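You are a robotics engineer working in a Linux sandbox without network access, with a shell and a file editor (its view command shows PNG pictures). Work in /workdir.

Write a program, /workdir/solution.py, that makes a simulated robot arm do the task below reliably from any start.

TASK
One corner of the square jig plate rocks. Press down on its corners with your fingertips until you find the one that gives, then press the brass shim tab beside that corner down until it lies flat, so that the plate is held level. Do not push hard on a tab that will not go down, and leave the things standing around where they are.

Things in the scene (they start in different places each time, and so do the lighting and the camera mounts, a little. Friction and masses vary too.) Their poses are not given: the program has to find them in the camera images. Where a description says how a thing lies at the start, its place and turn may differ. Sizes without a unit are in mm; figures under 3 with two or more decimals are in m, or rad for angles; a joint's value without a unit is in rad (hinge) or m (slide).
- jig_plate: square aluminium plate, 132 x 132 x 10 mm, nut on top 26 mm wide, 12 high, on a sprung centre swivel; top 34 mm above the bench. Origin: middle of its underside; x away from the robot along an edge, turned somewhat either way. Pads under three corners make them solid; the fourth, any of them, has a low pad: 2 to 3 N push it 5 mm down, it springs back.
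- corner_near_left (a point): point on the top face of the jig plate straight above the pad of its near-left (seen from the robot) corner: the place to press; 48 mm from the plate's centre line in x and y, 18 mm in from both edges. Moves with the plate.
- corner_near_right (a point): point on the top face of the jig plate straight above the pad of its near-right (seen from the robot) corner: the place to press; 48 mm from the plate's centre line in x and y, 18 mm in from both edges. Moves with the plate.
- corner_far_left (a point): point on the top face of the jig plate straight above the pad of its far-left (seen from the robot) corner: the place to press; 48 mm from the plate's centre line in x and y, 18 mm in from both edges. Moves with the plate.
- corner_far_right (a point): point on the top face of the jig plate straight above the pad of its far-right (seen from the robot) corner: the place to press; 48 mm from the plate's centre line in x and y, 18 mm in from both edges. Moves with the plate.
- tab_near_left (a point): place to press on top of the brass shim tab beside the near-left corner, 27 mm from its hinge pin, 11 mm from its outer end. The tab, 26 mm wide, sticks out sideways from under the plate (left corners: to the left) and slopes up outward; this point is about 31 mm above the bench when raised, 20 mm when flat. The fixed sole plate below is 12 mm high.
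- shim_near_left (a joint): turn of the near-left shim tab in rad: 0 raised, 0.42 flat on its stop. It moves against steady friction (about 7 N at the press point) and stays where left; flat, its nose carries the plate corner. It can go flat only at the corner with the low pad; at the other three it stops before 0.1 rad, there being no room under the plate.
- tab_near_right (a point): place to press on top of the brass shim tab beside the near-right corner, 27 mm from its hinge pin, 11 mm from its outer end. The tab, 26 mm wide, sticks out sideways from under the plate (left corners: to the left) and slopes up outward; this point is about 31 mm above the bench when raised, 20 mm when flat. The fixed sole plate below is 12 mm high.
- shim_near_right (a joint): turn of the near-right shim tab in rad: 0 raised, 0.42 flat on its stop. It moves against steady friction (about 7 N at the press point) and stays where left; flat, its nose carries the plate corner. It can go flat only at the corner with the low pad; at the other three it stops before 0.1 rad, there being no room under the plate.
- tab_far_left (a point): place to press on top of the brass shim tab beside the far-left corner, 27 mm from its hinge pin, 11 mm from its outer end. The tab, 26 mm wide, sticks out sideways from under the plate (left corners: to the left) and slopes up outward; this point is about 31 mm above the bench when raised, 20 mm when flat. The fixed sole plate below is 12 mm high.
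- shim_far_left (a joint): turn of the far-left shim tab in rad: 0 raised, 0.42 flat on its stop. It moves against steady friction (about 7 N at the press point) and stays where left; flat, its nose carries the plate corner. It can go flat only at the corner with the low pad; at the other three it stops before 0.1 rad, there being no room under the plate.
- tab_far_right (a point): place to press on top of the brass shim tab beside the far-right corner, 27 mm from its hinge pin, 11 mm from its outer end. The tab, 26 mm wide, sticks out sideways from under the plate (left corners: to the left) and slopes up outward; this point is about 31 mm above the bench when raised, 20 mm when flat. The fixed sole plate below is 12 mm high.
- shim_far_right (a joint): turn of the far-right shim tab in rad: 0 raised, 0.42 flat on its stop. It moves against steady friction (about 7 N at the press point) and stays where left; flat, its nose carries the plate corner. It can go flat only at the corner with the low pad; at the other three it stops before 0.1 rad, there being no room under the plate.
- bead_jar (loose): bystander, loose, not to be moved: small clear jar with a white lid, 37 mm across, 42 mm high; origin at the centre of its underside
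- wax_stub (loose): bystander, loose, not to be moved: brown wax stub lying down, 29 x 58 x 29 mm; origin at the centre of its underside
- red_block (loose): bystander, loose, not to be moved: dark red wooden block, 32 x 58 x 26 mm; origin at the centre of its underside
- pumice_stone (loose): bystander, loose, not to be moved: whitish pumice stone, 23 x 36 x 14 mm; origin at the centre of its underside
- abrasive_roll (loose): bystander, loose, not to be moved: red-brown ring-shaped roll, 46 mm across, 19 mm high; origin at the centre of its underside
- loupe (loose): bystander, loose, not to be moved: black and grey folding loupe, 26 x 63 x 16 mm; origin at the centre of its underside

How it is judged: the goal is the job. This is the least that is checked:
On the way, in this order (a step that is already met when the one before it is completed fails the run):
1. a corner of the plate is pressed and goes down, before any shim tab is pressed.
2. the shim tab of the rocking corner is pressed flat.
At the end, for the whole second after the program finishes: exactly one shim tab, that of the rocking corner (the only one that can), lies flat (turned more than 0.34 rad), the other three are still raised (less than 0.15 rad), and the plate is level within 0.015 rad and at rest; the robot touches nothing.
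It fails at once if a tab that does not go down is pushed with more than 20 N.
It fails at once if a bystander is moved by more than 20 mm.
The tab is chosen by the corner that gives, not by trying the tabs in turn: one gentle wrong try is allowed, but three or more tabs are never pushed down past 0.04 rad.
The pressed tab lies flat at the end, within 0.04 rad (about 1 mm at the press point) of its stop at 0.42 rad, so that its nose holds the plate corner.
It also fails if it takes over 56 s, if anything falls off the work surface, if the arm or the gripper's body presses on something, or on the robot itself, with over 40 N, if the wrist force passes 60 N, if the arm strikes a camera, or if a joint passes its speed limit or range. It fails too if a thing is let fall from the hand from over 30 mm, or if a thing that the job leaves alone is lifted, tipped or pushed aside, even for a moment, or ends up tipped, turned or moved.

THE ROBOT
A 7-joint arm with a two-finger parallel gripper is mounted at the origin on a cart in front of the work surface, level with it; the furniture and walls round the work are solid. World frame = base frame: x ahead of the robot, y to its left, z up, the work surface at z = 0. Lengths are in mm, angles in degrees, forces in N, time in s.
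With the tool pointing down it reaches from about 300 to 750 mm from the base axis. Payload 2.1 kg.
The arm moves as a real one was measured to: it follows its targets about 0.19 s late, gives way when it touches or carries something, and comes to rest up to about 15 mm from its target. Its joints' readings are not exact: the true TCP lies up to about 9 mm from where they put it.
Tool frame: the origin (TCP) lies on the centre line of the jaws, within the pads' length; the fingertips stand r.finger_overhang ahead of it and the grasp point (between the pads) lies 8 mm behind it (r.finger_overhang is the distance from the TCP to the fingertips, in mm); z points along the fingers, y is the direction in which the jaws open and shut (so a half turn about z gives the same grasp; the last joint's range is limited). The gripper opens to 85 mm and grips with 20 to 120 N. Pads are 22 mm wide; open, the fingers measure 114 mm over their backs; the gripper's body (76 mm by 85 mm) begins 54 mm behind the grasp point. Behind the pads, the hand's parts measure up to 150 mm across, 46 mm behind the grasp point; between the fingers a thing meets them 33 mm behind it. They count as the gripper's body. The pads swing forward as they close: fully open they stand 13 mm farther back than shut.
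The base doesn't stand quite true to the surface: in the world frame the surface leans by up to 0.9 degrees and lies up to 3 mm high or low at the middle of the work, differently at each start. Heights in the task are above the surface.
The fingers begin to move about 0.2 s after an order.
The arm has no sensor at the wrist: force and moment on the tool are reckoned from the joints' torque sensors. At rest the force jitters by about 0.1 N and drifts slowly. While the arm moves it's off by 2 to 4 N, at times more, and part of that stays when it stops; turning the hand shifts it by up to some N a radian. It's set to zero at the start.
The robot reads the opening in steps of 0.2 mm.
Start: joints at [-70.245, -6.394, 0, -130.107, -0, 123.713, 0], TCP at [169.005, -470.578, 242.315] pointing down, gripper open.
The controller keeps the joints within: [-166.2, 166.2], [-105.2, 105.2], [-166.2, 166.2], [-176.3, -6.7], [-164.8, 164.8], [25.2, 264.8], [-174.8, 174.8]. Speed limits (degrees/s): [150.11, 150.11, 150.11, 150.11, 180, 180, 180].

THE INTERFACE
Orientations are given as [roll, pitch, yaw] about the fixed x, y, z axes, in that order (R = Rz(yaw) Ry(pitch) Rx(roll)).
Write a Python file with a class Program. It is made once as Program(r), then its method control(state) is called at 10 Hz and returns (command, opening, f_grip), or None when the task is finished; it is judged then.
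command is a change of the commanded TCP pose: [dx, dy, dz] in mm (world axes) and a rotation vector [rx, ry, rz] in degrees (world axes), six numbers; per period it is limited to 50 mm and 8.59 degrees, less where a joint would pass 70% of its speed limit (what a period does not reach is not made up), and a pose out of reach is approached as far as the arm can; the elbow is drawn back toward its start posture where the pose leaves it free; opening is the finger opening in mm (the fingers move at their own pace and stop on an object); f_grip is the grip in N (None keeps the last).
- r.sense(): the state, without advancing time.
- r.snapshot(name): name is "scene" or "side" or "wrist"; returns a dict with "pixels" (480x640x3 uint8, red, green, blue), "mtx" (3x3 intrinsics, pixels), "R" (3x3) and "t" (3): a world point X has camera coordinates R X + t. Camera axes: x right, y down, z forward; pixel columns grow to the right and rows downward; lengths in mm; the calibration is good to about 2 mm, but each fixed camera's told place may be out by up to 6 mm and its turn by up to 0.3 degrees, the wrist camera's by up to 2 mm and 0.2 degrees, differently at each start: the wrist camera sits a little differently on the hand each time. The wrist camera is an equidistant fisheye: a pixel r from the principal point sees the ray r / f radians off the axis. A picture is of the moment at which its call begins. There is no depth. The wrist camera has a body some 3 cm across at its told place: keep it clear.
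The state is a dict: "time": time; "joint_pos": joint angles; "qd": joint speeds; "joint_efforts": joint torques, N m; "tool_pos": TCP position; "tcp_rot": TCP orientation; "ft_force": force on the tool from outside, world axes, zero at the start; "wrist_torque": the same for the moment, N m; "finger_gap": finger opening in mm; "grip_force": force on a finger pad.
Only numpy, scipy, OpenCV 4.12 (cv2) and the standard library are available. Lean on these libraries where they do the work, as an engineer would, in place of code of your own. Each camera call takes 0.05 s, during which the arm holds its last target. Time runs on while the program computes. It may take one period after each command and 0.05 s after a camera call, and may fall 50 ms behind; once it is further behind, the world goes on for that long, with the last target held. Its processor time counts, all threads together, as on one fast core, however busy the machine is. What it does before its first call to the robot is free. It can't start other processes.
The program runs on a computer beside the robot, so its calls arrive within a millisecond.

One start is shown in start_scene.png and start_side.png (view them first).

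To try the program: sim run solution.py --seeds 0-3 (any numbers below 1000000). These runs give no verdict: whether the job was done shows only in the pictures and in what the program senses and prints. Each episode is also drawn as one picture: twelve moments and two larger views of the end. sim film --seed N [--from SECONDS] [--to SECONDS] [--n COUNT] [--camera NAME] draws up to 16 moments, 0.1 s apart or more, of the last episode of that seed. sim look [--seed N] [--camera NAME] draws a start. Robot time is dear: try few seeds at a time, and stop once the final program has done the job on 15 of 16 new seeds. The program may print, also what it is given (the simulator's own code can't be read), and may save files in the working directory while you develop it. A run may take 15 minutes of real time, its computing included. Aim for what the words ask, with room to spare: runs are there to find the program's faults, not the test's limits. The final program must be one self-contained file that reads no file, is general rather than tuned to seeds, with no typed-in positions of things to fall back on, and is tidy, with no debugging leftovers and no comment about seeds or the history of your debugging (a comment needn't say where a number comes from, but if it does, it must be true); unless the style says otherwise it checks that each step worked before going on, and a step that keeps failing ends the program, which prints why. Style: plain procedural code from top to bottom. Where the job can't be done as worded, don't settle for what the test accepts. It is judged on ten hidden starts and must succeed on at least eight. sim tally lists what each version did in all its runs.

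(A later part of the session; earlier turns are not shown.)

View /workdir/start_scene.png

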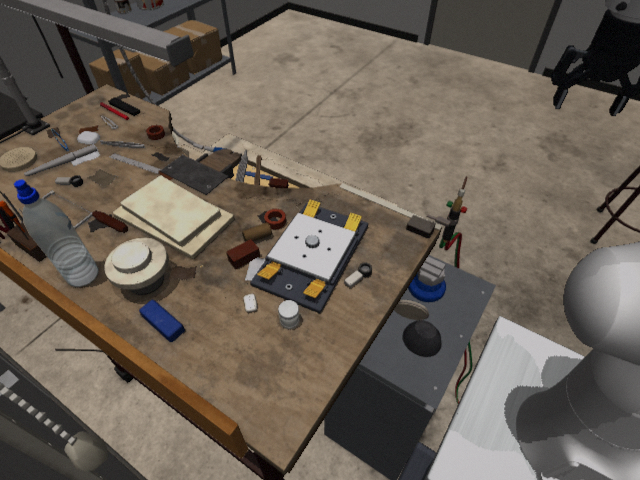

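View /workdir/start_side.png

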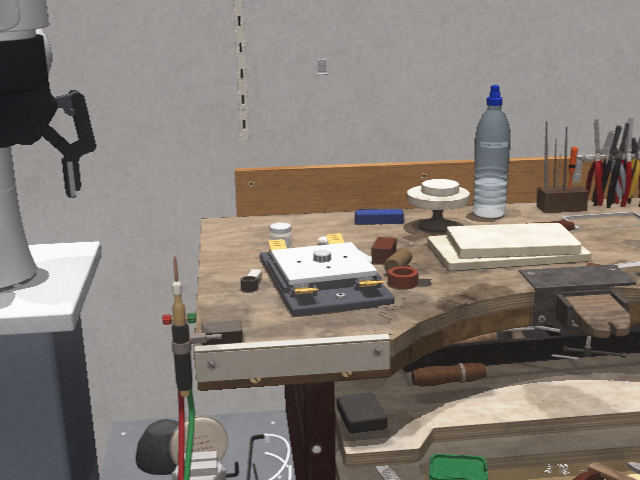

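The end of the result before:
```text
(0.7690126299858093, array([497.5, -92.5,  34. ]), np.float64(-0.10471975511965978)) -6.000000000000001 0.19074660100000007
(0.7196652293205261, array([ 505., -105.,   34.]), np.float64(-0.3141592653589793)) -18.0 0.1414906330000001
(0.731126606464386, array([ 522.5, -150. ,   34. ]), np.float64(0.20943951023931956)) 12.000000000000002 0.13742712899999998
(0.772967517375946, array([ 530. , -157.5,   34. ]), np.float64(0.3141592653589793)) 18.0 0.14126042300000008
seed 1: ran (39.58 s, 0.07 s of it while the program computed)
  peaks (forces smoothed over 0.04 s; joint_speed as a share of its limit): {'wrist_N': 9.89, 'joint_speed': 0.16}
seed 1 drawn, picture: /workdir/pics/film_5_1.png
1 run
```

View /workdir/pics/film_5_1.png

```bash
cd /workdir; python3 - <<'E'
import pickle,glob,numpy as np,cv2
np.set_printoptions(precision=2,suppress=True,linewidth=200)
L,S=pickle.load(open(sorted(glob.glob('d/e1_*'))[-1],'rb'))
for i,(tag,cmd,s) in enumerate(L):
    if tag in('press','hold') or i%3==0: print('%.1f'%s['time'],tag,cmd,s['tool_pos'],s['ft_force'],s['tcp_rot'],s['finger_gap'].__round__(1))
ims=[x[1]['pixels'] for x in S]
cv2.imwrite('o.png',np.vstack([np.hstack(ims[i:i+3]) for i in (0,3,6)])[...,::-1])
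E
```

View /workdir/o.png

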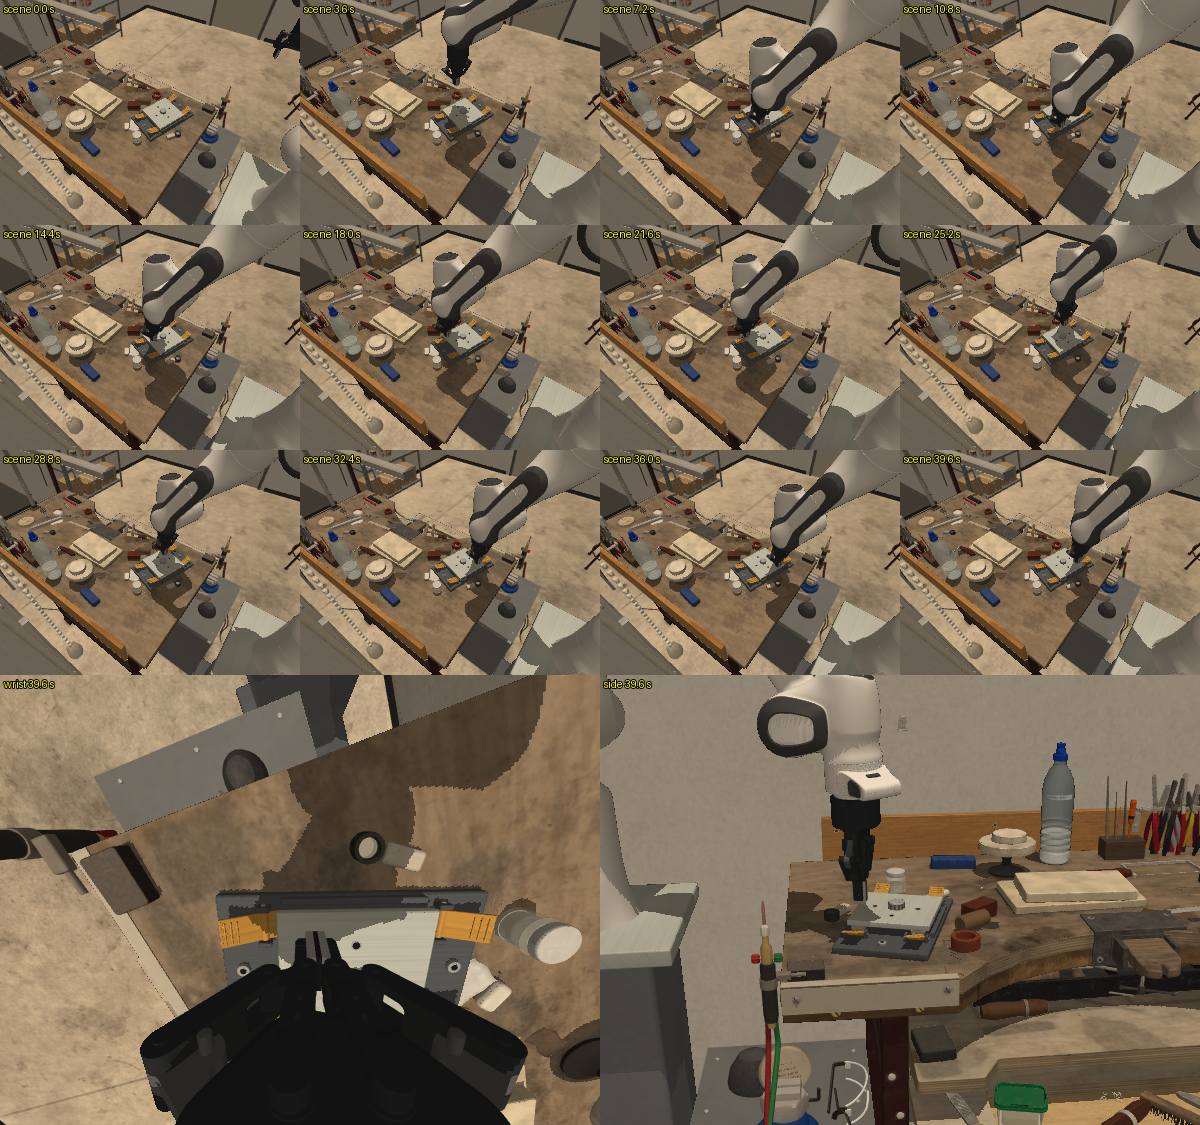

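```text
0.2 go [ 170.11 -469.21  241.06] [ 168.91 -470.31  241.13] [-0.05 -0.09 -0.08] [180.     0.13 -70.24] 85.5
0.5 go [ 187.9  -452.98  240.08] [ 172.88 -467.58  239.81] [-0.86 -0.25  0.63] [179.96   0.3  -69.7 ] 59.0
0.8 go [ 225.09 -419.07  238.03] [ 200.17 -447.48  234.49] [ 0.05  0.88 -0.47] [179.74   1.03 -65.85] 12.2
1.1 go [ 277.5  -371.28  235.14] [ 245.09 -406.93  233.21] [ 1.37  0.77 -0.29] [179.63   1.38 -59.38] 0.0
1.4 go [ 339.25 -314.96  231.74] [ 302.55 -353.18  231.35] [ 0.82  1.63 -0.33] [179.65   1.3  -51.59] 0.0
1.7 go [ 403.41 -256.45  228.21] [ 363.18 -292.52  229.74] [1.31 1.4  0.12] [179.48   0.87 -43.  ] 0.0
2.0 go [ 462.79 -202.31  224.94] [ 419.09 -231.11  227.69] [ 2.    2.12 -0.13] [179.37   0.32 -34.57] 0.0
2.3 go [ 510.7  -158.61  222.3 ] [ 473.75 -179.01  224.9 ] [ 0.83  2.26 -0.24] [-179.7     0.22  -27.33] 0.0
2.6 go [ 541.79 -130.27  220.59] [ 516.8  -142.48  221.24] [1.23 3.27 0.29] [-179.48   -0.08  -21.67] 0.0
2.9 go [ 552.55 -120.45  220.  ] [ 543.56 -120.59  218.32] [ 0.82  2.76 -0.57] [-179.25   -0.41  -18.38] 0.0
3.2 down [ 552.55 -120.45  201.45] [ 549.13 -117.46  214.58] [1.67 3.4  1.01] [-179.22   -0.22  -17.81] 0.0
3.5 down [ 552.55 -120.45  161.09] [ 549.57 -119.13  190.74] [3.05 3.87 0.55] [-179.26    0.5   -17.73] 0.0
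3.8 down [ 552.55 -120.45  132.2 ] [ 549.69 -118.85  147.6 ] [ 1.69  3.43 -1.29] [-179.16    0.84  -17.71] 0.0
4.1 wait [ 552.55 -120.45  130.  ] [ 550.1  -118.76  128.33] [ 1.58  3.38 -0.89] [-179.16    1.01  -17.71] 0.0
4.4 wait [ 552.55 -120.45  130.  ] [ 550.47 -119.3   127.85] [ 0.71  3.29 -0.67] [-179.44    0.9   -17.66] 0.0
4.7 wait [ 552.55 -120.45  130.  ] [ 550.37 -120.06  127.42] [ 0.74  3.39 -0.47] [-179.71    0.87  -17.64] 0.0
5.1 over [ 551.22 -119.16  128.89] [ 550.27 -120.77  127.04] [1.15 3.1  0.36] [-179.98    0.84  -17.62] 0.0
5.4 over [ 532.96 -101.47  113.75] [ 547.87 -116.33  122.02] [1.97 2.31 1.35] [179.91   0.81 -17.35] 0.0
5.7 over [503.23 -72.66  89.09] [527.9  -92.22  97.03] [2.19 3.49 0.54] [179.93   1.1  -17.16] 0.0
6.0 over [479.43 -49.6   69.35] [497.81 -62.42  72.3 ] [ 0.17  2.53 -0.04] [179.89   1.22 -17.11] 0.0
6.3 wait [474.18 -44.52  65.  ] [477.9  -45.51  58.95] [ 0.83  3.22 -0.67] [179.84   1.2  -17.12] 0.0
6.6 wait [474.18 -44.52  65.  ] [475.74 -46.25  59.2 ] [ 2.34  3.71 -0.48] [179.69   1.   -17.25] 0.0
6.9 wait [474.18 -44.52  65.  ] [475.88 -46.86  59.56] [ 2.24  3.88 -0.07] [179.59   0.94 -17.29] 0.0
7.2 fix [473.34 -43.39  67.74] [475.91 -46.61  59.59] [ 2.24  3.44 -0.17] [179.56   0.93 -17.37] 0.0
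7.5 wait [472.5  -42.27  70.48] [476.39 -44.98  63.02] [ 0.66  2.85 -0.55] [179.63   0.6  -17.38] 0.0
7.8 wait [472.5  -42.27  70.48] [475.86 -44.49  64.94] [1.95 2.97 0.16] [179.62   0.44 -17.42] 0.0
8.1 press [472.5  -42.27  69.48] [475.58 -44.64  64.74] [2.26 2.61 0.36] [179.59   0.46 -17.51] 0.0
8.2 press [472.5  -42.27  68.48] [475.45 -44.62  64.66] [2.25 2.87 0.33] [179.58   0.48 -17.52] 0.0
8.3 press [472.5  -42.27  67.48] [475.06 -44.61  64.42] [2.17 2.51 0.52] [179.56   0.51 -17.53] 0.0
8.4 press [472.5  -42.27  66.48] [474.54 -44.6   64.09] [1.6  2.59 0.3 ] [179.53   0.56 -17.54] 0.0
8.5 press [472.5  -42.27  65.48] [473.99 -44.58  63.75] [1.74 2.92 0.4 ] [179.51   0.62 -17.55] 0.0
8.6 press [472.5  -42.27  64.48] [473.44 -44.56  63.41] [1.53 3.11 0.73] [179.48   0.67 -17.56] 0.0
8.7 press [472.5  -42.27  63.48] [472.92 -44.53  63.09] [1.51 2.93 0.33] [179.46   0.72 -17.57] 0.0
8.8 press [472.5  -42.27  62.48] [472.52 -44.51  62.78] [1.37 3.01 0.67] [179.45   0.74 -17.57] 0.0
8.9 press [472.5  -42.27  61.48] [472.2  -44.49  62.47] [1.35 3.06 0.84] [179.44   0.72 -17.58] 0.0
9.0 press [472.5  -42.27  60.48] [471.9  -44.47  62.14] [1.47 2.82 0.25] [179.44   0.69 -17.59] 0.0
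9.1 press [472.5  -42.27  59.48] [471.59 -44.45  61.79] [1.49 2.56 0.6 ] [179.44   0.66 -17.6 ] 0.0
9.2 press [472.5  -42.27  58.48] [471.3  -44.42  61.44] [1.91 2.79 0.93] [179.44   0.64 -17.61] 0.0
9.3 press [472.5  -42.27  57.48] [471.07 -44.39  60.93] [1.52 3.44 0.89] [179.44   0.61 -17.61] 0.0
9.4 press [472.5  -42.27  56.48] [470.95 -44.37  60.18] [1.41 2.9  0.37] [179.45   0.6  -17.62] 0.0
9.5 press [472.5  -42.27  55.48] [470.89 -44.35  59.21] [1.78 3.07 0.81] [179.45   0.6  -17.63] 0.0
9.6 press [472.5  -42.27  54.48] [470.86 -44.31  58.14] [1.9  3.24 1.32] [179.45   0.6  -17.64] 0.0
9.7 press [472.5  -42.27  53.48] [470.84 -44.3   57.04] [1.92 3.44 1.44] [179.45   0.6  -17.65] 0.0
9.8 press [472.5  -42.27  52.48] [470.81 -44.28  55.98] [1.05 3.09 1.26] [179.46   0.61 -17.65] 0.0
9.9 press [472.5  -42.27  51.48] [470.79 -44.26  54.95] [0.55 3.04 0.71] [179.46   0.61 -17.66] 0.0
10.0 press [472.5  -42.27  50.48] [470.78 -44.23  53.96] [0.86 2.75 0.46] [179.46   0.61 -17.67] 0.0
10.1 press [472.5  -42.27  49.48] [470.76 -44.21  52.97] [1.29 2.65 0.95] [179.47   0.61 -17.68] 0.0
10.2 press [472.5  -42.27  48.48] [470.74 -44.19  51.98] [1.95 2.41 0.23] [179.47   0.61 -17.68] 0.0
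10.3 press [472.5  -42.27  47.48] [470.71 -44.17  50.99] [1.73 2.5  0.87] [179.47   0.61 -17.69] 0.0
10.4 press [472.5  -42.27  46.48] [470.69 -44.14  49.99] [1.9  2.69 1.01] [179.48   0.61 -17.7 ] 0.0
10.5 press [472.5  -42.27  45.48] [470.66 -44.11  48.98] [2.14 3.44 1.16] [179.48   0.61 -17.7 ] 0.0
10.6 press [472.5  -42.27  44.48] [470.63 -44.09  47.98] [2.49 2.99 0.2 ] [179.49   0.61 -17.71] 0.0
10.7 press [472.5  -42.27  43.48] [470.59 -44.07  46.98] [2.39 2.71 0.43] [179.49   0.61 -17.72] 0.0
10.8 press [472.5  -42.27  42.48] [470.55 -44.04  45.97] [2.6  3.09 0.78] [179.49   0.61 -17.72] 0.0
10.9 press [472.5  -42.27  41.48] [470.52 -44.02  44.98] [2.49 2.93 0.21] [179.5    0.61 -17.73] 0.0
11.0 press [472.5  -42.27  40.48] [470.48 -43.94  44.02] [2.62 3.51 0.65] [179.5    0.61 -17.73] 0.0
11.1 press [472.5  -42.27  39.48] [470.46 -43.85  43.24] [2.34 3.4  0.48] [179.51   0.61 -17.74] 0.0
11.2 press [472.5  -42.27  38.48] [470.42 -43.79  42.61] [1.65 2.69 1.25] [179.51   0.61 -17.74] 0.0
11.3 press [472.5  -42.27  37.48] [470.39 -43.74  42.07] [1.57 2.75 1.59] [179.51   0.61 -17.74] 0.0
11.4 press [472.5  -42.27  36.48] [470.37 -43.69  41.58] [1.61 2.69 2.17] [179.51   0.61 -17.75] 0.0
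11.5 press [472.5  -42.27  35.48] [470.35 -43.65  41.09] [1.67 2.56 2.64] [179.51   0.61 -17.75] 0.0
11.6 press [472.5  -42.27  34.48] [470.33 -43.61  40.59] [1.27 2.68 2.76] [179.51   0.61 -17.76] 0.0
11.7 press [472.5  -42.27  33.48] [470.3  -43.57  40.07] [0.95 2.59 3.01] [179.52   0.61 -17.76] 0.0
11.8 press [472.5  -42.27  32.48] [470.28 -43.54  39.57] [0.15 2.5  3.95] [179.52   0.61 -17.77] -0.0
11.9 press [472.5  -42.27  31.48] [470.29 -43.53  39.47] [-0.1   2.25  5.01] [179.52   0.6  -17.77] -0.0
12.0 press [472.5  -42.27  30.48] [470.27 -43.53  39.43] [-0.19  2.17  5.52] [179.52   0.58 -17.78] -0.0
12.1 press [472.5  -42.27  29.48] [470.27 -43.53  39.36] [-0.47  2.15  6.49] [179.52   0.56 -17.78] -0.0
12.2 press [472.5  -42.27  28.48] [470.26 -43.52  39.3 ] [-0.89  2.34  7.47] [179.53   0.53 -17.79] -0.0
12.3 press [472.5  -42.27  27.48] [470.25 -43.51  39.25] [-1.17  2.26  8.4 ] [179.53   0.51 -17.79] -0.0
12.4 hold [472.5  -42.27  27.48] [470.24 -43.51  39.2 ] [-1.6   2.3   9.44] [179.53   0.49 -17.8 ] -0.0
12.5 hold [472.5  -42.27  27.48] [470.25 -43.52  39.19] [-1.72  2.31  9.72] [179.53   0.49 -17.8 ] -0.0
12.6 hold [472.5  -42.27  27.48] [470.25 -43.51  39.2 ] [-1.74  2.44  9.8 ] [179.53   0.49 -17.81] -0.0
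12.7 hold [472.5  -42.27  27.48] [470.25 -43.52  39.19] [-1.8   2.41  9.85] [179.53   0.49 -17.82] -0.0
12.8 hold [472.5  -42.27  27.48] [470.25 -43.51  39.19] [-1.87  2.5   9.89] [179.53   0.49 -17.83] -0.0
12.9 hold [472.5  -42.27  27.48] [470.25 -43.51  39.19] [-1.81  2.41  9.86] [179.53   0.49 -17.83] -0.0
13.3 up [472.5  -42.27  48.74] [470.42 -43.51  39.46] [-1.82  2.71  6.17] [179.54   0.46 -17.87] 0.0
13.6 up [472.5  -42.27  70.  ] [475.05 -44.35  50.07] [ 1.09  2.4  -1.4 ] [179.72  -0.43 -17.95] 0.0
13.9 over [486.12 -46.94  69.27] [478.06 -45.25  64.75] [ 1.28  4.02 -1.18] [179.76  -0.94 -18.03] 0.0
14.2 over [518.99 -58.23  67.5 ] [493.28 -51.19  70.84] [0.99 3.56 0.2 ] [179.75  -1.3  -18.3 ] 0.0
14.5 over [551.87 -69.51  65.73] [526.95 -61.79  70.31] [0.76 3.01 0.08] [179.69  -1.39 -18.31] 0.0
14.8 over [565.48 -74.18  65.  ] [555.46 -70.65  65.98] [ 1.12  3.   -0.32] [179.57  -1.26 -18.29] 0.0
15.1 wait [565.48 -74.18  65.  ] [563.96 -73.24  63.54] [0.95 2.7  0.06] [179.53  -1.14 -18.29] 0.0
15.4 wait [565.48 -74.18  65.  ] [564.14 -73.28  63.64] [0.64 2.35 0.08] [179.53  -1.12 -18.29] 0.0
15.7 fix [565.68 -74.32  65.2 ] [564.14 -73.27  63.64] [0.62 2.31 0.02] [179.53  -1.12 -18.29] 0.0
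16.0 fix [566.83 -75.09  66.37] [564.76 -73.47  64.34] [-0.15  2.49 -0.27] [179.52  -1.12 -18.29] 0.0
16.3 wait [566.83 -75.09  66.37] [565.51 -74.    65.17] [-0.03  2.35  0.15] [179.52  -1.13 -18.3 ] 0.0
16.6 wait [566.83 -75.09  66.37] [565.48 -74.01  65.16] [-0.03  2.25  0.16] [179.52  -1.12 -18.3 ] 0.0
16.7 press [566.83 -75.09  65.37] [565.48 -74.01  65.16] [-0.16  2.28  0.21] [179.52  -1.12 -18.3 ] 0.0
16.8 press [566.83 -75.09  64.37] [565.46 -74.02  65.12] [-0.25  2.25  0.25] [179.52  -1.12 -18.3 ] 0.0
16.9 press [566.83 -75.09  63.37] [565.29 -73.99  64.74] [0.05 2.46 0.15] [179.51  -1.08 -18.3 ] 0.0
17.0 press [566.83 -75.09  62.37] [564.93 -73.96  63.98] [0.23 2.09 0.66] [179.5   -1.01 -18.3 ] 0.0
17.1 press [566.83 -75.09  61.37] [564.46 -73.9   62.98] [0.54 3.05 0.64] [179.48  -0.91 -18.3 ] 0.0
17.2 press [566.83 -75.09  60.37] [563.98 -73.86  61.94] [0.91 3.97 0.59] [179.46  -0.81 -18.3 ] 0.0
17.3 press [566.83 -75.09  59.37] [563.6  -73.83  60.96] [1.32 3.2  0.29] [179.44  -0.71 -18.3 ] 0.0
17.4 press [566.83 -75.09  58.37] [563.32 -73.79  60.04] [1.67 2.99 0.43] [179.42  -0.63 -18.3 ] 0.0
17.5 press [566.83 -75.09  57.37] [563.08 -73.78  59.16] [1.65 2.76 0.47] [179.41  -0.55 -18.3 ] 0.0
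17.6 press [566.83 -75.09  56.37] [562.84 -73.76  58.27] [1.49 3.41 0.4 ] [179.39  -0.48 -18.3 ] 0.0
17.7 press [566.83 -75.09  55.37] [562.59 -73.74  57.37] [1.66 3.88 0.28] [179.38  -0.4  -18.3 ] 0.0
17.8 press [566.83 -75.09  54.37] [562.34 -73.72  56.46] [1.7  4.3  0.96] [179.36  -0.32 -18.31] 0.0
17.9 press [566.83 -75.09  53.37] [562.09 -73.69  55.55] [1.64 3.69 0.89] [179.35  -0.24 -18.3 ] 0.0
18.0 press [566.83 -75.09  52.37] [561.85 -73.67  54.65] [1.09 3.63 0.67] [179.33  -0.16 -18.31] 0.0
18.1 press [566.83 -75.09  51.37] [561.6  -73.65  53.74] [1.53 2.79 0.9 ] [179.31  -0.08 -18.31] 0.0
18.2 press [566.83 -75.09  50.37] [561.37 -73.62  52.83] [1.3  1.96 1.15] [179.3   -0.   -18.31] 0.0
18.3 press [566.83 -75.09  49.37] [561.12 -73.6   51.93] [1.58 1.95 1.11] [179.28   0.08 -18.31] 0.0
18.4 press [566.83 -75.09  48.37] [560.88 -73.57  51.01] [1.2  2.56 1.07] [179.27   0.16 -18.31] 0.0
18.5 press [566.83 -75.09  47.37] [560.64 -73.56  50.1 ] [1.06 2.73 0.99] [179.25   0.24 -18.31] 0.0
18.6 press [566.83 -75.09  46.37] [560.4  -73.53  49.2 ] [1.44 2.53 0.46] [179.24   0.31 -18.31] 0.0
18.7 press [566.83 -75.09  45.37] [560.16 -73.51  48.29] [2.   2.07 0.37] [179.22   0.39 -18.31] 0.0
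18.8 press [566.83 -75.09  44.37] [559.93 -73.48  47.39] [2.21 2.38 0.41] [179.2    0.47 -18.31] 0.0
18.9 press [566.83 -75.09  43.37] [559.8  -73.47  46.48] [1.95 1.93 0.89] [179.19   0.52 -18.31] 0.0
19.0 press [566.83 -75.09  42.37] [559.77 -73.47  45.54] [1.81 1.65 0.51] [179.19   0.53 -18.31] 0.0
19.1 press [566.83 -75.09  41.37] [559.76 -73.47  44.54] [1.87 1.59 0.47] [179.19   0.54 -18.31] 0.0
19.2 press [566.83 -75.09  40.37] [559.76 -73.47  43.54] [1.99 1.95 0.87] [179.19   0.54 -18.31] 0.0
19.3 press [566.83 -75.09  39.37] [559.81 -73.49  43.19] [0.28 2.97 4.02] [179.2    0.54 -18.31] -0.0
19.4 press [566.83 -75.09  38.37] [559.81 -73.48  43.19] [0.49 2.86 3.87] [179.2    0.54 -18.31] -0.0
19.5 press [566.83 -75.09  37.37] [559.8  -73.48  43.18] [0.44 2.57 3.78] [179.2    0.54 -18.31] -0.0
19.6 press [566.83 -75.09  36.37] [559.8  -73.49  43.18] [0.32 2.62 4.06] [179.19   0.54 -18.31] -0.0
19.7 press [566.83 -75.09  35.37] [559.8  -73.47  43.16] [0.1  2.8  4.59] [179.19   0.54 -18.31] -0.0
19.8 press [566.83 -75.09  34.37] [559.78 -73.47  43.13] [-0.02  2.76  5.17] [179.19   0.54 -18.31] -0.0
19.9 press [566.83 -75.09  33.37] [559.76 -73.48  43.1 ] [-0.1   2.86  5.62] [179.19   0.55 -18.31] -0.0
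20.0 press [566.83 -75.09  32.37] [559.75 -73.48  43.08] [-0.21  2.96  6.23] [179.19   0.55 -18.31] -0.0
20.1 press [566.83 -75.09  31.37] [559.73 -73.47  43.04] [-0.36  3.08  6.8 ] [179.19   0.55 -18.31] -0.0
20.2 press [566.83 -75.09  30.37] [559.73 -73.47  43.02] [-0.6   3.18  7.49] [179.19   0.55 -18.31] -0.0
20.3 press [566.83 -75.09  29.37] [559.72 -73.48  42.99] [-0.86  3.3   7.98] [179.19   0.55 -18.31] -0.0
20.4 press [566.83 -75.09  28.37] [559.72 -73.47  42.97] [-1.01  3.48  8.5 ] [179.19   0.55 -18.31] -0.0
20.5 hold [566.83 -75.09  28.37] [559.71 -73.47  42.95] [-1.19  3.52  9.09] [179.19   0.56 -18.31] -0.0
20.6 hold [566.83 -75.09  28.37] [559.71 -73.47  42.95] [-1.2   3.45  9.03] [179.19   0.56 -18.31] -0.0
20.7 hold [566.83 -75.09  28.37] [559.71 -73.47  42.95] [-1.26  3.41  9.14] [179.19   0.56 -18.31] -0.0
20.8 hold [566.83 -75.09  28.37] [559.71 -73.47  42.94] [-1.23  3.46  9.16] [179.19   0.56 -18.31] -0.0
20.9 hold [566.83 -75.09  28.37] [559.72 -73.47  42.95] [-1.23  3.4   9.14] [179.19   0.56 -18.31] -0.0
21.0 hold [566.83 -75.09  28.37] [559.71 -73.47  42.94] [-1.23  3.38  9.11] [179.19   0.56 -18.31] -0.0
21.2 up [566.83 -75.09  31.16] [559.71 -73.46  42.94] [-1.15  3.42  9.1 ] [179.19   0.56 -18.31] -0.0
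21.5 up [566.83 -75.09  59.59] [560.51 -73.59  43.6 ] [0.93 2.25 0.4 ] [179.21   0.46 -18.31] 0.0
21.8 over [566.3  -76.63  69.91] [570.   -74.93  57.03] [ 3.29  3.39 -0.26] [179.46  -0.81 -18.33] 0.0
22.1 over [559.08 -97.69  68.75] [570.14 -81.62  63.89] [2.54 4.19 0.  ] [179.47  -1.02 -18.24] 0.0
22.4 over [ 547.31 -131.98   66.85] [ 561.59 -111.74   61.52] [1.92 3.56 0.43] [179.31  -0.65 -18.31] 0.0
22.7 over [ 537.9  -159.43   65.33] [ 548.76 -147.52   58.74] [ 1.64  3.83 -0.14] [179.22  -0.16 -18.41] 0.0
23.0 wait [ 535.82 -165.48   65.  ] [ 541.25 -166.95   58.11] [1.4  3.48 0.28] [179.24   0.02 -18.4 ] 0.0
23.3 wait [ 535.82 -165.48   65.  ] [ 540.63 -168.18   58.15] [1.17 4.41 0.81] [179.25   0.03 -18.38] 0.0
23.6 wait [ 535.82 -165.48   65.  ] [ 540.62 -168.17   58.15] [1.32 4.56 0.77] [179.25   0.03 -18.38] 0.0
23.9 fix [ 533.42 -164.14   68.42] [ 540.49 -168.14   58.32] [1.47 4.08 0.5 ] [179.25   0.03 -18.38] 0.0
24.2 wait [ 531.02 -162.79   71.84] [ 538.2  -167.34   62.81] [1.02 3.5  0.78] [179.28  -0.18 -18.38] 0.0
24.5 wait [ 531.02 -162.79   71.84] [ 536.56 -166.47   65.55] [ 1.19  3.32 -0.57] [179.31  -0.29 -18.36] 0.0
24.8 press [ 531.02 -162.79   70.84] [ 536.25 -165.99   65.25] [ 1.69  3.4  -0.31] [179.32  -0.24 -18.33] 0.0
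24.9 press [ 531.02 -162.79   69.84] [ 536.15 -165.87   65.16] [ 1.87  3.25 -0.31] [179.33  -0.23 -18.32] 0.0
25.0 press [ 531.02 -162.79   68.84] [ 535.78 -165.67   64.87] [ 2.18  3.14 -0.09] [179.33  -0.19 -18.32] 0.0
25.1 press [ 531.02 -162.79   67.84] [ 535.28 -165.42   64.48] [2.45 3.39 0.14] [179.33  -0.13 -18.31] 0.0
25.2 press [ 531.02 -162.79   66.84] [ 534.75 -165.17   64.07] [2.22 3.62 0.58] [179.33  -0.07 -18.3 ] 0.0
25.3 press [ 531.02 -162.79   65.84] [ 534.23 -164.94   63.68] [2.46 3.55 0.64] [179.34  -0.01 -18.3 ] 0.0
25.4 press [ 531.02 -162.79   64.84] [ 533.71 -164.76   63.3 ] [2.04 3.23 0.46] [179.35   0.05 -18.3 ] 0.0
25.5 press [ 531.02 -162.79   63.84] [ 533.2  -164.6    62.93] [2.38 3.18 0.16] [179.36   0.11 -18.31] 0.0
25.6 press [ 531.02 -162.79   62.84] [ 532.7  -164.43   62.56] [2.43 2.99 0.06] [179.37   0.17 -18.31] 0.0
25.7 press [ 531.02 -162.79   61.84] [ 532.2  -164.26   62.19] [3.02 3.32 0.24] [179.37   0.22 -18.31] 0.0
25.8 press [ 531.02 -162.79   60.84] [ 531.69 -164.08   61.82] [2.55 3.64 0.4 ] [179.38   0.28 -18.32] 0.0
25.9 press [ 531.02 -162.79   59.84] [ 531.2  -163.9    61.46] [2.43 3.7  0.08] [179.39   0.34 -18.32] 0.0
26.0 press [ 531.02 -162.79   58.84] [ 530.71 -163.72   61.1 ] [2.92 2.69 0.04] [179.4    0.39 -18.32] 0.0
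26.1 press [ 531.02 -162.79   57.84] [ 530.23 -163.56   60.71] [ 2.19  2.45 -0.24] [179.4    0.45 -18.32] 0.0
26.2 press [ 531.02 -162.79   56.84] [ 529.81 -163.41   60.17] [ 2.33  3.29 -0.28] [179.41   0.51 -18.32] 0.0
26.3 press [ 531.02 -162.79   55.84] [ 529.43 -163.29   59.39] [ 2.84  2.94 -0.11] [179.41   0.6  -18.32] 0.0
26.4 press [ 531.02 -162.79   54.84] [ 529.17 -163.19   58.45] [2.27 2.44 0.04] [179.41   0.65 -18.32] 0.0
26.5 press [ 531.02 -162.79   53.84] [ 529.07 -163.15   57.42] [ 2.29  2.33 -0.16] [179.42   0.67 -18.32] 0.0
26.6 press [ 531.02 -162.79   52.84] [ 529.02 -163.13   56.34] [2.07 2.59 0.25] [179.42   0.68 -18.32] 0.0
26.7 press [ 531.02 -162.79   51.84] [ 528.99 -163.12   55.28] [2.01 2.48 0.49] [179.42   0.69 -18.32] 0.0
26.8 press [ 531.02 -162.79   50.84] [ 528.97 -163.1    54.25] [1.85 2.43 0.94] [179.43   0.69 -18.32] 0.0
26.9 press [ 531.02 -162.79   49.84] [ 528.96 -163.09   53.24] [1.91 2.33 0.48] [179.43   0.69 -18.32] 0.0
27.0 press [ 531.02 -162.79   48.84] [ 528.94 -163.07   52.25] [1.75 2.95 0.04] [179.43   0.69 -18.32] 0.0
27.1 press [ 531.02 -162.79   47.84] [ 528.93 -163.06   51.27] [2.09 2.2  0.3 ] [179.44   0.69 -18.32] 0.0
27.2 press [ 531.02 -162.79   46.84] [ 528.9  -163.06   50.27] [ 1.86  2.18 -0.09] [179.44   0.69 -18.32] 0.0
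27.3 press [ 531.02 -162.79   45.84] [ 528.89 -163.03   49.28] [1.75 2.44 0.02] [179.44   0.69 -18.32] 0.0
27.4 press [ 531.02 -162.79   44.84] [ 528.85 -163.03   48.28] [1.75 3.22 0.04] [179.44   0.69 -18.32] 0.0
27.5 press [ 531.02 -162.79   43.84] [ 528.83 -163.01   47.27] [ 1.13  2.67 -0.09] [179.45   0.69 -18.32] 0.0
27.6 press [ 531.02 -162.79   42.84] [ 528.8  -163.     46.28] [1.45 2.75 0.3 ] [179.45   0.69 -18.32] 0.0
27.7 press [ 531.02 -162.79   41.84] [ 528.77 -162.99   45.27] [1.65 2.91 0.85] [179.45   0.69 -18.32] 0.0
27.8 press [ 531.02 -162.79   40.84] [ 528.74 -162.97   44.28] [1.61 3.14 0.94] [179.45   0.68 -18.32] 0.0
27.9 press [ 531.02 -162.79   39.84] [ 528.76 -162.98   43.74] [0.48 3.66 5.55] [179.45   0.67 -18.32] 0.0
28.0 press [ 531.02 -162.79   38.84] [ 528.77 -163.     43.74] [0.4  3.99 3.99] [179.46   0.67 -18.32] -0.0
28.1 press [ 531.02 -162.79   37.84] [ 528.77 -163.     43.74] [0.6  3.8  4.32] [179.46   0.67 -18.33] -0.0
28.2 press [ 531.02 -162.79   36.84] [ 528.78 -163.     43.74] [0.71 3.75 4.23] [179.46   0.67 -18.33] -0.0
28.3 press [ 531.02 -162.79   35.84] [ 528.77 -162.99   43.74] [0.78 3.72 4.24] [179.47   0.67 -18.33] -0.0
28.4 press [ 531.02 -162.79   34.84] [ 528.76 -163.     43.71] [0.39 3.61 5.18] [179.47   0.67 -18.33] -0.0
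28.5 press [ 531.02 -162.79   33.84] [ 528.75 -163.     43.7 ] [0.12 3.8  5.98] [179.47   0.66 -18.33] -0.0
28.6 press [ 531.02 -162.79   32.84] [ 528.75 -162.99   43.67] [-0.12  3.8   6.73] [179.48   0.66 -18.33] -0.0
28.7 press [ 531.02 -162.79   31.84] [ 528.75 -163.     43.66] [-0.5   3.94  7.49] [179.48   0.65 -18.33] -0.0
28.8 press [ 531.02 -162.79   30.84] [ 528.74 -162.99   43.64] [-0.69  3.98  8.36] [179.48   0.65 -18.34] -0.0
28.9 hold [ 531.02 -162.79   30.84] [ 528.73 -162.99   43.62] [-0.94  4.16  9.  ] [179.48   0.65 -18.34] 0.0
29.0 hold [ 531.02 -162.79   30.84] [ 528.74 -162.99   43.62] [-0.89  4.22  9.04] [179.48   0.65 -18.34] 0.0
29.1 hold [ 531.02 -162.79   30.84] [ 528.74 -162.99   43.63] [-0.85  4.29  8.99] [179.49   0.65 -18.34] 0.0
29.2 hold [ 531.02 -162.79   30.84] [ 528.74 -162.99   43.62] [-0.91  4.29  9.01] [179.49   0.65 -18.34] 0.0
29.3 hold [ 531.02 -162.79   30.84] [ 528.74 -162.99   43.63] [-0.92  4.17  8.94] [179.49   0.65 -18.34] 0.0
29.4 hold [ 531.02 -162.79   30.84] [ 528.73 -162.99   43.62] [-0.93  4.18  9.07] [179.49   0.65 -18.34] 0.0
29.7 up [ 531.02 -162.79   40.63] [ 528.73 -162.99   43.62] [-0.88  4.22  9.08] [179.5    0.65 -18.34] 0.0
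30.0 up [ 531.02 -162.79   67.38] [ 529.89 -163.19   45.82] [ 1.1   3.27 -0.76] [179.51   0.42 -18.34] 0.0
30.3 over [ 525.23 -160.98   69.67] [ 535.9  -164.75   62.17] [ 1.79  3.74 -0.81] [179.58  -0.83 -18.33] 0.0
30.6 over [ 498.96 -152.79   68.15] [ 524.21 -161.26   61.49] [ 2.87  2.62 -0.87] [179.59  -0.08 -18.35] 0.0
30.9 over [ 466.14 -142.56   66.25] [ 492.78 -151.35   58.96] [ 2.29  2.42 -0.04] [179.63   1.08 -18.36] 0.0
31.2 over [ 445.99 -136.28   65.09] [ 461.49 -141.28   58.44] [1.68 2.59 0.16] [179.71   1.18 -18.34] 0.0
31.5 wait [ 444.52 -135.82   65.  ] [ 446.82 -136.52   59.57] [1.88 2.31 0.34] [179.76   1.08 -18.33] 0.0
31.8 wait [ 444.52 -135.82   65.  ] [ 446.12 -136.29   60.13] [ 1.32  2.46 -0.04] [179.76   1.01 -18.33] 0.0
32.1 wait [ 444.52 -135.82   65.  ] [ 446.14 -136.3    60.13] [1.22 2.51 0.02] [179.76   1.01 -18.33] 0.0
32.4 fix [ 443.13 -135.41   69.15] [ 446.28 -136.33   60.51] [ 1.12  3.02 -0.05] [179.76   0.96 -18.33] 0.0
32.7 wait [ 442.89 -135.34   69.87] [ 446.51 -136.35   63.83] [1.12 2.68 0.03] [179.78   0.63 -18.33] 0.0
33.0 wait [ 442.89 -135.34   69.87] [ 446.01 -136.18   64.39] [0.95 2.66 0.27] [179.79   0.6  -18.33] 0.0
33.2 press [ 442.89 -135.34   68.87] [ 445.93 -136.16   64.34] [0.74 2.55 0.15] [179.79   0.6  -18.33] 0.0
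33.3 press [ 442.89 -135.34   67.87] [ 445.79 -136.12   64.26] [0.87 2.48 0.38] [179.79   0.62 -18.33] 0.0
33.4 press [ 442.89 -135.34   66.87] [ 445.41 -136.01   64.02] [ 1.02  2.41 -0.14] [179.79   0.66 -18.33] 0.0
33.5 press [ 442.89 -135.34   65.87] [ 444.91 -135.86   63.71] [0.48 2.84 0.02] [179.79   0.71 -18.33] 0.0
33.6 press [ 442.89 -135.34   64.87] [ 444.37 -135.7    63.37] [0.63 2.56 0.06] [179.78   0.77 -18.33] 0.0
33.7 press [ 442.89 -135.34   63.87] [ 443.85 -135.55   63.06] [ 1.14  2.48 -0.15] [179.78   0.82 -18.33] 0.0
33.8 press [ 442.89 -135.34   62.87] [ 443.44 -135.43   62.76] [ 1.35  2.81 -0.06] [179.78   0.85 -18.33] 0.0
33.9 press [ 442.89 -135.34   61.87] [ 443.14 -135.34   62.46] [ 1.11  2.77 -0.02] [179.78   0.83 -18.33] 0.0
34.0 press [ 442.89 -135.34   60.87] [ 442.84 -135.25   62.13] [ 1.89  2.22 -0.24] [179.78   0.81 -18.33] 0.0
34.1 press [ 442.89 -135.34   59.87] [ 442.55 -135.16   61.8 ] [ 1.97  2.38 -0.07] [179.78   0.78 -18.33] 0.0
34.2 press [ 442.89 -135.34   58.87] [ 442.26 -135.07   61.47] [1.92 2.65 0.32] [179.79   0.74 -18.33] 0.0
34.3 press [ 442.89 -135.34   57.87] [ 442.   -134.99   61.1 ] [1.61 2.17 0.57] [179.79   0.71 -18.33] 0.0
34.4 press [ 442.89 -135.34   56.87] [ 441.83 -134.94   60.52] [1.37 2.3  0.77] [179.79   0.69 -18.33] 0.0
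34.5 press [ 442.89 -135.34   55.87] [ 441.72 -134.91   59.69] [1.39 2.22 0.9 ] [179.79   0.68 -18.33] 0.0
34.6 press [ 442.89 -135.34   54.87] [ 441.67 -134.91   58.68] [1.61 2.69 1.47] [179.78   0.68 -18.33] 0.0
34.7 press [ 442.89 -135.34   53.87] [ 441.64 -134.91   57.59] [1.34 2.55 0.53] [179.78   0.68 -18.33] 0.0
34.8 press [ 442.89 -135.34   52.87] [ 441.61 -134.91   56.5 ] [2.08 2.51 0.45] [179.78   0.69 -18.33] 0.0
34.9 press [ 442.89 -135.34   51.87] [ 441.58 -134.92   55.44] [2.08 2.63 0.32] [179.77   0.69 -18.33] 0.0
35.0 press [ 442.89 -135.34   50.87] [ 441.56 -134.91   54.43] [1.41 2.55 1.05] [179.77   0.69 -18.33] 0.0
35.1 press [ 442.89 -135.34   49.87] [ 441.54 -134.91   53.44] [1.62 3.59 1.23] [179.77   0.69 -18.32] 0.0
35.2 press [ 442.89 -135.34   48.87] [ 441.52 -134.92   52.46] [1.41 3.34 1.53] [179.77   0.68 -18.32] 0.0
35.3 press [ 442.89 -135.34   47.87] [ 441.5  -134.92   51.46] [1.55 2.92 1.21] [179.77   0.68 -18.32] 0.0
35.4 press [ 442.89 -135.34   46.87] [ 441.46 -134.92   50.46] [1.02 2.36 1.01] [179.76   0.68 -18.32] 0.0
35.5 press [ 442.89 -135.34   45.87] [ 441.44 -134.92   49.47] [0.99 2.81 1.03] [179.76   0.68 -18.32] 0.0
35.6 press [ 442.89 -135.34   44.87] [ 441.4  -134.92   48.46] [1.16 2.65 0.62] [179.76   0.68 -18.32] 0.0
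35.7 press [ 442.89 -135.34   43.87] [ 441.37 -134.91   47.46] [1.   3.02 1.14] [179.76   0.68 -18.32] 0.0
35.8 press [ 442.89 -135.34   42.87] [ 441.33 -134.91   46.46] [1.03 3.58 1.15] [179.75   0.68 -18.32] 0.0
35.9 press [ 442.89 -135.34   41.87] [ 441.29 -134.9    45.45] [1.16 2.86 1.54] [179.75   0.68 -18.32] 0.0
36.0 press [ 442.89 -135.34   40.87] [ 441.27 -134.89   44.85] [-1.2   3.19  6.75] [179.75   0.68 -18.31] 0.0
36.1 press [ 442.89 -135.34   39.87] [ 441.26 -134.91   44.84] [-1.1   3.57  6.77] [179.75   0.68 -18.32] -0.0
36.2 press [ 442.89 -135.34   38.87] [ 441.26 -134.91   44.84] [-1.14  3.63  6.69] [179.75   0.68 -18.32] -0.0
36.3 press [ 442.89 -135.34   37.87] [ 441.26 -134.91   44.84] [-1.07  3.55  6.85] [179.75   0.68 -18.32] -0.0
36.4 press [ 442.89 -135.34   36.87] [ 441.25 -134.9    44.83] [-1.03  3.62  7.23] [179.75   0.67 -18.32] -0.0
36.5 press [ 442.89 -135.34   35.87] [ 441.24 -134.89   44.79] [-1.52  3.65  8.19] [179.75   0.66 -18.32] -0.0
36.6 hold [ 442.89 -135.34   35.87] [ 441.23 -134.88   44.77] [-1.81  3.8   9.17] [179.75   0.65 -18.32] -0.0
36.7 hold [ 442.89 -135.34   35.87] [ 441.23 -134.88   44.76] [-1.8   3.82  9.26] [179.75   0.65 -18.31] -0.0
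36.8 hold [ 442.89 -135.34   35.87] [ 441.22 -134.88   44.76] [-1.82  3.75  9.25] [179.75   0.65 -18.32] -0.0
36.9 hold [ 442.89 -135.34   35.87] [ 441.22 -134.88   44.76] [-1.78  3.68  9.25] [179.75   0.65 -18.31] -0.0
37.0 hold [ 442.89 -135.34   35.87] [ 441.23 -134.88   44.77] [-1.77  3.7   9.34] [179.75   0.65 -18.32] -0.0
37.1 hold [ 442.89 -135.34   35.87] [ 441.23 -134.88   44.76] [-1.85  3.69  9.27] [179.75   0.65 -18.31] -0.0
37.3 up [ 442.89 -135.34   38.15] [ 441.23 -134.88   44.76] [-1.82  3.71  9.27] [179.75   0.65 -18.31] -0.0
37.6 up [ 442.89 -135.34   61.47] [ 441.5  -134.98   45.22] [1.19 2.8  0.74] [179.76   0.59 -18.32] 0.0
37.9 wait [ 442.89 -135.34   70.  ] [ 446.88 -136.4    58.11] [ 1.3   3.45 -0.2 ] [179.81  -0.51 -18.31] 0.0
38.2 wait [ 442.89 -135.34   70.  ] [ 448.15 -136.71   64.77] [ 1.84  3.13 -0.59] [179.84  -0.78 -18.32] 0.0
```

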